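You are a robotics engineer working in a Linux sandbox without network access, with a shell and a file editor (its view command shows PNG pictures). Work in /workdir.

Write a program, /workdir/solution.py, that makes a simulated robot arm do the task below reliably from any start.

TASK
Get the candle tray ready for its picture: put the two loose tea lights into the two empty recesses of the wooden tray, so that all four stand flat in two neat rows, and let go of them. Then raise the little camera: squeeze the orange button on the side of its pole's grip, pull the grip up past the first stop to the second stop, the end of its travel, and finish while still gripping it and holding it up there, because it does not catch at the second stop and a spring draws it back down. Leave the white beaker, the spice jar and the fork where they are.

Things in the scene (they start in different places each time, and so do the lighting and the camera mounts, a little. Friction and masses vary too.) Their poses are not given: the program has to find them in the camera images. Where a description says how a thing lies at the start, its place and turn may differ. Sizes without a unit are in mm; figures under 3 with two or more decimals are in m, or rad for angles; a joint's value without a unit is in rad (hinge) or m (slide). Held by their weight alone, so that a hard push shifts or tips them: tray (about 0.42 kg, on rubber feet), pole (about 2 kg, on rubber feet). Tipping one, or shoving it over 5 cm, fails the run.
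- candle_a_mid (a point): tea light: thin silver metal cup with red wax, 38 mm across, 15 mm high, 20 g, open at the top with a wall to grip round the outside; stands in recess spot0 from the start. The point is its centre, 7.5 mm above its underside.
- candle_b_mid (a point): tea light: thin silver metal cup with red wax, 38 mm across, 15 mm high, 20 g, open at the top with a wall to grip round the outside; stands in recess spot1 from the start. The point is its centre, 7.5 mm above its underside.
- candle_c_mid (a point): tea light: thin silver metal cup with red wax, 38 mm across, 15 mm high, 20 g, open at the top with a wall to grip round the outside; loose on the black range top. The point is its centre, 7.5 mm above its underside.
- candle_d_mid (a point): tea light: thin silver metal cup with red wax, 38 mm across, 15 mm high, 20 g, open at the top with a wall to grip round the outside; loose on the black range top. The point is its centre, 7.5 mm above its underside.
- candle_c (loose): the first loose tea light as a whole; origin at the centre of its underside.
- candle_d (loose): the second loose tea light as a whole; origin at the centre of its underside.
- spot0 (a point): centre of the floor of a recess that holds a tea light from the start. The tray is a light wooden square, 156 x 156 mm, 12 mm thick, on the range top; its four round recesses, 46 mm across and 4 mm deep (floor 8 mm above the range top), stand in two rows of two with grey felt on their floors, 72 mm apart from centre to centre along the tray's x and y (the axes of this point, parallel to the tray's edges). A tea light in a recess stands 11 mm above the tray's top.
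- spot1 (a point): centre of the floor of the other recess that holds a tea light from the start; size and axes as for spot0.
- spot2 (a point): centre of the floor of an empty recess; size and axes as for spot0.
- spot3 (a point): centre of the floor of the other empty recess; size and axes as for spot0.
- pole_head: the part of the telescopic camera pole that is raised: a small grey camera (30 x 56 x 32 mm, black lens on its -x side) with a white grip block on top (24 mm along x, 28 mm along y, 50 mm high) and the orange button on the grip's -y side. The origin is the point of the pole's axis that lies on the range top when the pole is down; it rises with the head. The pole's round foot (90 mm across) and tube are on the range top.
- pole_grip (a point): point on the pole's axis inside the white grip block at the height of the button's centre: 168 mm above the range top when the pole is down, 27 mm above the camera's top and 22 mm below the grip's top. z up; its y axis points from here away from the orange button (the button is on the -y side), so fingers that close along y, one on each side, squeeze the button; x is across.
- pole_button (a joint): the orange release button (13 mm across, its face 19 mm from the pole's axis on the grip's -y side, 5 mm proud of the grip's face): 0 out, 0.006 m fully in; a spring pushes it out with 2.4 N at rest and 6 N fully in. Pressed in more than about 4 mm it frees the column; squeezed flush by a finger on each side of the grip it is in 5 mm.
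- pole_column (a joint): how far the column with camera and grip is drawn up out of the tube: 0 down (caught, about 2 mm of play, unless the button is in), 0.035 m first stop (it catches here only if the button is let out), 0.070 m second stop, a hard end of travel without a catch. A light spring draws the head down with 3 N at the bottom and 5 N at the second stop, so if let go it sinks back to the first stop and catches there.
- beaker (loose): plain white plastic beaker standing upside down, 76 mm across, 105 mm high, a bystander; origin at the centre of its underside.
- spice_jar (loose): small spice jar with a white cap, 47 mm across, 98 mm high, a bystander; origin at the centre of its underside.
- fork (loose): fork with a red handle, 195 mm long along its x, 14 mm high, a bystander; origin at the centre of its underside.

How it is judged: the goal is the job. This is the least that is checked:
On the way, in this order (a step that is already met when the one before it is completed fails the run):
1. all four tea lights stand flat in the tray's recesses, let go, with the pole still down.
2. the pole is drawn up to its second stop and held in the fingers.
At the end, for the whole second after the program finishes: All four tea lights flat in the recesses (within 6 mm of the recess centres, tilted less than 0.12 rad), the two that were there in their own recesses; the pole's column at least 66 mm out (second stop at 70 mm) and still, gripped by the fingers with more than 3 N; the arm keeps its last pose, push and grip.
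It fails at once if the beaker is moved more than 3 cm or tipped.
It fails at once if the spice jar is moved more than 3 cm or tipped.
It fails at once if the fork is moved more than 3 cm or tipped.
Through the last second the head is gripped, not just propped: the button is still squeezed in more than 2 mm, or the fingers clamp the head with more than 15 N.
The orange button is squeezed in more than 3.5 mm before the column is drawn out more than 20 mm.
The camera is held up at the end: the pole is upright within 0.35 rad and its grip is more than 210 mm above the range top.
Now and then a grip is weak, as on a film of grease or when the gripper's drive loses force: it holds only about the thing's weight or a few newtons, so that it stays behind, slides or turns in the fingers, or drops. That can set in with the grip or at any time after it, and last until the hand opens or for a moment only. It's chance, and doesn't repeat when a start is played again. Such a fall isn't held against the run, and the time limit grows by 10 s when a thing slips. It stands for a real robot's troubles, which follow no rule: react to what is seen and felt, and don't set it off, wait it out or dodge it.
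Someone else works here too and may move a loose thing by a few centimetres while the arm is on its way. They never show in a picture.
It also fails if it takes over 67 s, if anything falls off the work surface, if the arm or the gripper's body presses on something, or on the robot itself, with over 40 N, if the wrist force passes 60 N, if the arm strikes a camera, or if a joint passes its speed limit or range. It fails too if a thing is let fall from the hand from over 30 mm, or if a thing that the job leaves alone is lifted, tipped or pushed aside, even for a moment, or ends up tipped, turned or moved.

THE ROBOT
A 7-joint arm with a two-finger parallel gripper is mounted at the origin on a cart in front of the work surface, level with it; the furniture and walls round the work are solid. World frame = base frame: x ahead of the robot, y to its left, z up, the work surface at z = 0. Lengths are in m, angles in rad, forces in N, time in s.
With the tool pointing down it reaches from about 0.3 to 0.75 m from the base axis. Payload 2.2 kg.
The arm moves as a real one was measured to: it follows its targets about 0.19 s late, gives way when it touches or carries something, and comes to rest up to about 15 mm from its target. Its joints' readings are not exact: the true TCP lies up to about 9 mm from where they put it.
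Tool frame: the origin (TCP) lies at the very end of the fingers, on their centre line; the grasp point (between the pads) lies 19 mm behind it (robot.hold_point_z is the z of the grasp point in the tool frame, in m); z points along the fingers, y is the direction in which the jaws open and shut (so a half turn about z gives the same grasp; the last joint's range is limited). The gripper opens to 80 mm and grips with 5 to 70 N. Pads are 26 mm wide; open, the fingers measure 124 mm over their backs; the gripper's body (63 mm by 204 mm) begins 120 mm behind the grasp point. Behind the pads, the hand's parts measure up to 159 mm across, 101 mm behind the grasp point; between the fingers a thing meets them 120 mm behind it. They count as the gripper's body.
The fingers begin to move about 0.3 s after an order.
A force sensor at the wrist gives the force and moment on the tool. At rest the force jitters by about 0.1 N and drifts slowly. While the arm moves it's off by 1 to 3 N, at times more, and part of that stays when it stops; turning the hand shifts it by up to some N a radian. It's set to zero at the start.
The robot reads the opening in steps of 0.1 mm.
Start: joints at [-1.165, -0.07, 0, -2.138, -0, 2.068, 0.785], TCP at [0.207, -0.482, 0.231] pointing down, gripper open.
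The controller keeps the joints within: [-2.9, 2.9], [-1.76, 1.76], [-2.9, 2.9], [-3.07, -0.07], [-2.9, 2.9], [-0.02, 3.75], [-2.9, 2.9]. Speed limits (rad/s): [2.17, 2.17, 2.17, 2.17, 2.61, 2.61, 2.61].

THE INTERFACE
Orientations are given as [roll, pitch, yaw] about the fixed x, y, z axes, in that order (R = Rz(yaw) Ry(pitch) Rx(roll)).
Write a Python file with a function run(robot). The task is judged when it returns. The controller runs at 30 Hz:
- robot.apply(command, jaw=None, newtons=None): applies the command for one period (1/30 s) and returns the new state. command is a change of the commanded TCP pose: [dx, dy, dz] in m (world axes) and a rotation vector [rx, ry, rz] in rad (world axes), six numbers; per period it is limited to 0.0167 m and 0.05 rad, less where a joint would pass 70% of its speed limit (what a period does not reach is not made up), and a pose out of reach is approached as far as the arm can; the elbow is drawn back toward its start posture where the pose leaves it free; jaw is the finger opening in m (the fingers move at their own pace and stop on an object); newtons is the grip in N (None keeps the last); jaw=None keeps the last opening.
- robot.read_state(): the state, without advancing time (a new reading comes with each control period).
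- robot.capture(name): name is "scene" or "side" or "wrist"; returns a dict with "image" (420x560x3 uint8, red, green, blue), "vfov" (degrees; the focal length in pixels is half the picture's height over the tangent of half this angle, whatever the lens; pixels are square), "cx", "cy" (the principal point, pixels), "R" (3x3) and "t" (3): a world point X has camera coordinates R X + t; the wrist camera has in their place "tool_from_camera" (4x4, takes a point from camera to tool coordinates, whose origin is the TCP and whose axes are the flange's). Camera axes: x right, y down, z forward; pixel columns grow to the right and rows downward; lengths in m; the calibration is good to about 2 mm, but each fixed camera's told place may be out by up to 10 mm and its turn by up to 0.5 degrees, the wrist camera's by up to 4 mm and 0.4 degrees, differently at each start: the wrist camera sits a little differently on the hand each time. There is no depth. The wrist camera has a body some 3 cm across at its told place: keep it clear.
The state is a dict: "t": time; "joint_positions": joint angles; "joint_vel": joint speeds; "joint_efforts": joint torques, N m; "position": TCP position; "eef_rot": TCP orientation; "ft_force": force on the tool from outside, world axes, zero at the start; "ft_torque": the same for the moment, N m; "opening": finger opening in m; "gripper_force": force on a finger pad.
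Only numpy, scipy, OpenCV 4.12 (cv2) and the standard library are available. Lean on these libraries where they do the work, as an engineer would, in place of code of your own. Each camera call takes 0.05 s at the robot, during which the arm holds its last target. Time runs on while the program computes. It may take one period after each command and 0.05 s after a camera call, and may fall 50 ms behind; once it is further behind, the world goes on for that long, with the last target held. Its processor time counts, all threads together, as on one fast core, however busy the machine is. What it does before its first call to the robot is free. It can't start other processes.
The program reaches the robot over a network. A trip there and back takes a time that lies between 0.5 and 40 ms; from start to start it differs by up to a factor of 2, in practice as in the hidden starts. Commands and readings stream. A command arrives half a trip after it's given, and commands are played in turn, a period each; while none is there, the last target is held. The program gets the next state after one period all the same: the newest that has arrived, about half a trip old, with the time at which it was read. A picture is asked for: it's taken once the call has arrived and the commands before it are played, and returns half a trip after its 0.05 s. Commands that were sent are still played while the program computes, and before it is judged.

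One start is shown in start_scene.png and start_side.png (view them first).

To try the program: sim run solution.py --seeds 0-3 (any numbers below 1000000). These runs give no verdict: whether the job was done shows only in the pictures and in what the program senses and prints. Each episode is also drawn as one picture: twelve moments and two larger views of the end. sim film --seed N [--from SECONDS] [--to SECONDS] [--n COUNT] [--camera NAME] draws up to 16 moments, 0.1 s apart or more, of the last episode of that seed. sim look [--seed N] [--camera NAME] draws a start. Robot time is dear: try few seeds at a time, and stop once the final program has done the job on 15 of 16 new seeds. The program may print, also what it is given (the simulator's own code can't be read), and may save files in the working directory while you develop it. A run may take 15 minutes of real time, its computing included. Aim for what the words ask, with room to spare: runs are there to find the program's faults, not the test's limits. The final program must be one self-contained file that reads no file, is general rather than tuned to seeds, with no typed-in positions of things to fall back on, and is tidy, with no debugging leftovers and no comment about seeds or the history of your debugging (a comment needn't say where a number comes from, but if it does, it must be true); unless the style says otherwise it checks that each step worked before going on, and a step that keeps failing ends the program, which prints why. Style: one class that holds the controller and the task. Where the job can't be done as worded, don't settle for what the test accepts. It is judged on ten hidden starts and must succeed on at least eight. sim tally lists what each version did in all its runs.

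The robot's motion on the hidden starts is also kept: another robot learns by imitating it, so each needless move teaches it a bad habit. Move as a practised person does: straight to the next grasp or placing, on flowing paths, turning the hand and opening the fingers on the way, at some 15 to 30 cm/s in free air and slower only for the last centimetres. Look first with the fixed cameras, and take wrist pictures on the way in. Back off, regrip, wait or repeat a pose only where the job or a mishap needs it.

View /workdir/start_scene.png

View /workdir/start_side.png

```bash
cd /workdir; ls -la; sim --help; sim run --help; sim look --help; sim film --help; python3 -V; nproc
```

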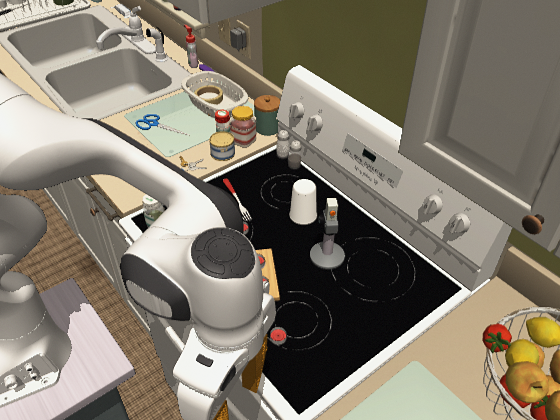

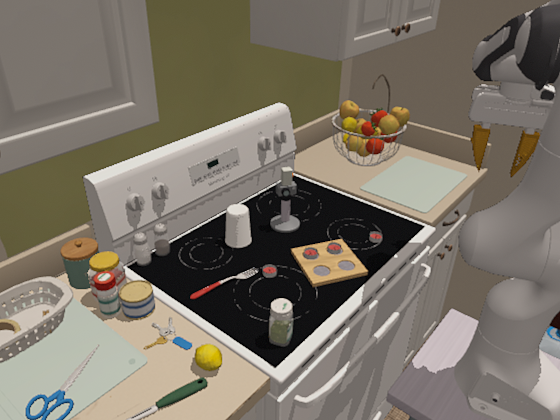

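```text
total 704
drwxr-xr-x  3 agent agent   4096 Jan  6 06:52 .
drwxr-xr-x 23 root  root    4096 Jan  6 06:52 ..
drwxr-xr-x  2 agent agent   4096 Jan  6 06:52 pics
-rw-r--r--  1 agent agent 392801 Jan  1  1970 start_scene.png
-rw-r--r--  1 agent agent 312090 Jan  1  1970 start_side.png
usage: sim [-h] {run,look,film,tally} ...

positional arguments:
  {run,look,film,tally}

options:
  -h, --help            show this help message and exit
usage: sim run [-h] [--seeds SEEDS] [--film] program

positional arguments:
  program

options:
  -h, --help     show this help message and exit
  --seeds SEEDS
  --film
usage: sim look [-h] [--seed SEED] [--camera CAMERA]

options:
  -h, --help       show this help message and exit
  --seed SEED
  --camera CAMERA
usage: sim film [-h] [--seed SEED] [--from START] [--to STOP] [--n N]
                [--camera CAMERA]

options:
  -h, --help       show this help message and exit
  --seed SEED
  --from START
  --to STOP
  --n N
  --camera CAMERA
Python 3.13.15
4
```

```bash
cd /workdir; for s in 0 1; do sim look --seed $s; done; sim look --seed 1 --camera wrist; ls -la . pics; python3 -c "import cv2,scipy,numpy;print(cv2.__version__,scipy.__version__,numpy.__version__)"; python3 -c "import matplotlib"; sim tally
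```

```text
picture: /workdir/pics/look_1.png
picture: /workdir/pics/look_2.png
picture: /workdir/pics/look_3.png
.:
total 704
drwxr-xr-x  3 agent agent   4096 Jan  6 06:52 .
drwxr-xr-x 23 root  root    4096 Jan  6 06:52 ..
drwxr-xr-x  2 agent agent   4096 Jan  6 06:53 pics
-rw-r--r--  1 agent agent 392801 Jan  1  1970 start_scene.png
-rw-r--r--  1 agent agent 312090 Jan  1  1970 start_side.png

pics:
total 1152
drwxr-xr-x 2 agent agent   4096 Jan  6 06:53 .
drwxr-xr-x 3 agent agent   4096 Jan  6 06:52 ..
-rw-r--r-- 1 agent agent 367558 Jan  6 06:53 look_1.png
-rw-r--r-- 1 agent agent 382910 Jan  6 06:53 look_2.png
-rw-r--r-- 1 agent agent 417614 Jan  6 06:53 look_3.png
4.12.0 1.16.1 2.3.5
no runs yet
Traceback (most recent call last):
  File "<string>", line 1, in <module>
    import matplotlib
ModuleNotFoundError: No module named 'matplotlib'
```

View /workdir/pics/look_1.png

View /workdir/pics/look_2.png

View /workdir/pics/look_3.png

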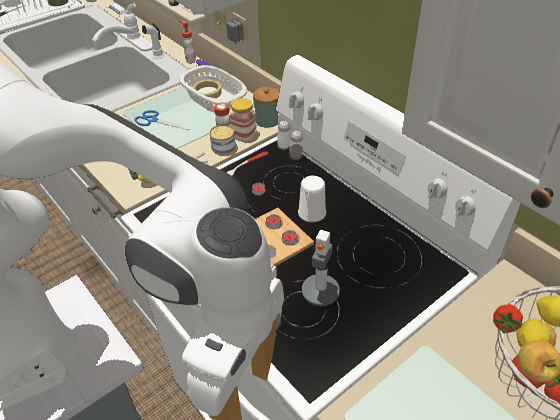

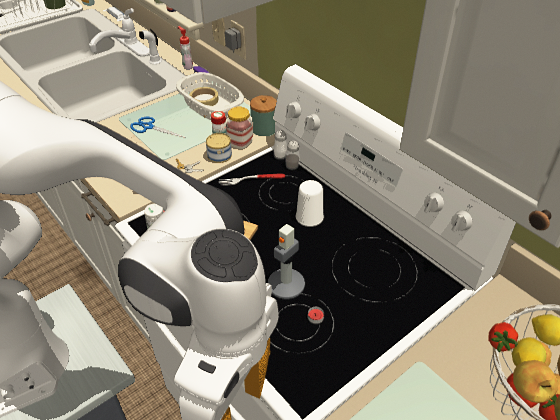

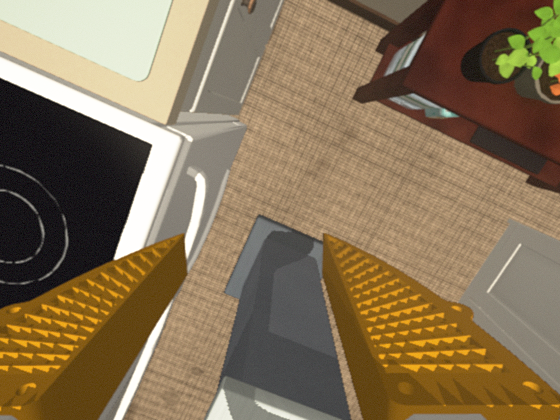

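```bash
cd /workdir; mkdir -p data dev; cat > dev/probe0.py <<'E'
import numpy as np, pickle, time, os, glob
def run(robot):
    np.set_printoptions(precision=4,suppress=True)
    s=robot.read_state()
    d={n:robot.capture(n) for n in ("scene","side","wrist")}
    d['state']=s
    k=len(glob.glob('/workdir/data/start_*.pkl'))
    pickle.dump(d,open('/workdir/data/start_%02d.pkl'%k,'wb'))
    if k<2:
        print(s, robot.hold_point_z, [a for a in dir(robot) if a[0]!='_'])
        for n in ("scene","side","wrist"): print(n,{a:b for a,b in d[n].items() if a!='image'})
    print(k, robot.read_state()['t'])
E
sim run dev/probe0.py --seeds 0-11; ls data pics
```

```text
seed 0: ran (1.52 s)
  peaks (forces smoothed over 0.04 s; joint_speed as a share of its limit): {'wrist_N': 0.05, 'joint_speed': 0.0}
  printed:
    {'t': 0.0, 'joint_positions': array([-1.165 , -0.0695,  0.    , -2.1401, -0.    ,  2.0677,  0.785 ]), 'joint_vel': array([-0.0008, -0.0001, -0.0009, -0.0001,  0.0003,  0.0013,  0.0002]), 'joint_efforts': array([ -0.0161, -28.0358,  -0.0589,  22.9778,   0.5637,   2.4664,
             0.0679]), 'position': array([ 0.2069, -0.4815,  0.2298]), 'eef_rot': array([ 3.1416,  0.0029, -1.165 ]), 'ft_force': array([0., 0., 0.]), 'ft_torque': array([-0.0027, -0.0017, -0.004 ]), 'gripper_force': 0.0, 'opening': 0.080481} -0.0189 ['IKError', 'apply', 'capture', 'hold_point_z', 'read_state']
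    scene {'vfov': 41.18324193913053, 'cx': 282.5620101570001, 'cy': 211.7252170145826, 'R': array([[ 0.7636, -0.6451, -0.0277],
           [-0.4626, -0.5166, -0.7205],
           [ 0.4505,  0.563 , -0.6929]]), 't': array([-0.512 ,  0.3102,  1.2144])}
    side {'vfov': 46.88941860664715, 'cx': 280.89320574819374, 'cy': 208.93791138332975, 'R': array([[-0.7951, -0.6063, -0.0127],
           [-0.2981,  0.409 , -0.8625],
           [ 0.5281, -0.682 , -0.5059]]), 't': array([0.4179, 0.3157, 1.0068])}
    wrist {'vfov': 64.29794201941942, 'cx': 280.2768589455041, 'cy': 208.43016613436563, 'tool_from_camera': array([[ 0.0002, -0.9697, -0.2444,  0.0718],
           [ 1.    ,  0.0001,  0.0007,  0.0138],
           [-0.0007, -0.2444,  0.9697, -0.1855],
           [ 0.    ,  0.    ,  0.    ,  1.    ]])}
    1 0.2083
seed 1: ran (1.51 s)
  peaks (forces smoothed over 0.04 s; joint_speed as a share of its limit): {'wrist_N': 0.05, 'joint_speed': 0.0}
  printed:
    {'t': 0.0, 'joint_positions': array([-1.165 , -0.0695,  0.    , -2.1401,  0.    ,  2.0677,  0.785 ]), 'joint_vel': array([-0.0007,  0.0002,  0.0006,  0.0006,  0.0004,  0.0007,  0.0004]), 'joint_efforts': array([ -0.0138, -28.0192,  -0.051 ,  22.9976,   0.5785,   2.4728,
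             0.0676]), 'position': array([ 0.2069, -0.4815,  0.2298]), 'eef_rot': array([-3.1416,  0.0029, -1.165 ]), 'ft_force': array([0., 0., 0.]), 'ft_torque': array([ 0.004 , -0.0091,  0.0027]), 'gripper_force': 0.0, 'opening': 0.080481} -0.0189 ['IKError', 'apply', 'capture', 'hold_point_z', 'read_state']
    scene {'vfov': 41.18324193913053, 'cx': 282.5620101570001, 'cy': 211.7252170145826, 'R': array([[ 0.7707, -0.6371, -0.0033],
           [-0.4399, -0.5284, -0.7262],
           [ 0.4609,  0.5611, -0.6875]]), 't': array([-0.532 ,  0.3237,  1.1873])}
    side {'vfov': 46.88941860664715, 'cx': 280.89320574819374, 'cy': 208.93791138332975, 'R': array([[-0.8064, -0.5913, -0.005 ],
           [-0.3052,  0.4234, -0.853 ],
           [ 0.5065, -0.6863, -0.5219]]), 't': array([0.4156, 0.3194, 1.0271])}
    wrist {'vfov': 64.29794201941942, 'cx': 280.2768589455041, 'cy': 208.43016613436563, 'tool_from_camera': array([[ 0.0002, -0.9697, -0.2444,  0.0718],
           [ 1.    ,  0.0001,  0.0007,  0.0138],
           [-0.0007, -0.2444,  0.9697, -0.1854],
           [ 0.    ,  0.    ,  0.    ,  1.    ]])}
    0 0.2
seed 2: ran (1.52 s)
  peaks (forces smoothed over 0.04 s; joint_speed as a share of its limit): {'wrist_N': 0.05, 'joint_speed': 0.0}
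  printed:
    2 0.2167
seed 3: ran (1.53 s)
  peaks (forces smoothed over 0.04 s; joint_speed as a share of its limit): {'wrist_N': 0.05, 'joint_speed': 0.0}
  printed:
    3 0.225
seed 4: ran (1.54 s)
  peaks (forces smoothed over 0.04 s; joint_speed as a share of its limit): {'wrist_N': 0.05, 'joint_speed': 0.0}
  printed:
    5 0.225
seed 5: ran (1.51 s)
  peaks (forces smoothed over 0.04 s; joint_speed as a share of its limit): {'wrist_N': 0.05, 'joint_speed': 0.0}
  printed:
    4 0.2
seed 6: ran (1.5 s)
  peaks (forces smoothed over 0.04 s; joint_speed as a share of its limit): {'wrist_N': 0.05, 'joint_speed': 0.0}
  printed:
    6 0.1917
seed 7: ran (1.52 s)
  peaks (forces smoothed over 0.04 s; joint_speed as a share of its limit): {'wrist_N': 0.05, 'joint_speed': 0.0}
  printed:
    7 0.2083
seed 8: ran (1.53 s)
  peaks (forces smoothed over 0.04 s; joint_speed as a share of its limit): {'wrist_N': 0.05, 'joint_speed': 0.0}
  printed:
    10 0.225
seed 9: ran (1.52 s)
  peaks (forces smoothed over 0.04 s; joint_speed as a share of its limit): {'wrist_N': 0.05, 'joint_speed': 0.0}
  printed:
    9 0.2083
seed 10: ran (1.5 s)
  peaks (forces smoothed over 0.04 s; joint_speed as a share of its limit): {'wrist_N': 0.05, 'joint_speed': 0.0}
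  printed:
    8 0.1917
seed 11: ran (1.52 s)
  peaks (forces smoothed over 0.04 s; joint_speed as a share of its limit): {'wrist_N': 0.05, 'joint_speed': 0.0}
  printed:
    11 0.2083
12 run
data:
start_00.pkl
start_01.pkl
start_02.pkl
start_03.pkl
start_04.pkl
start_05.pkl
start_06.pkl
start_07.pkl
start_08.pkl
start_09.pkl
start_10.pkl
start_11.pkl

pics:
look_1.png
look_2.png
look_3.png
```

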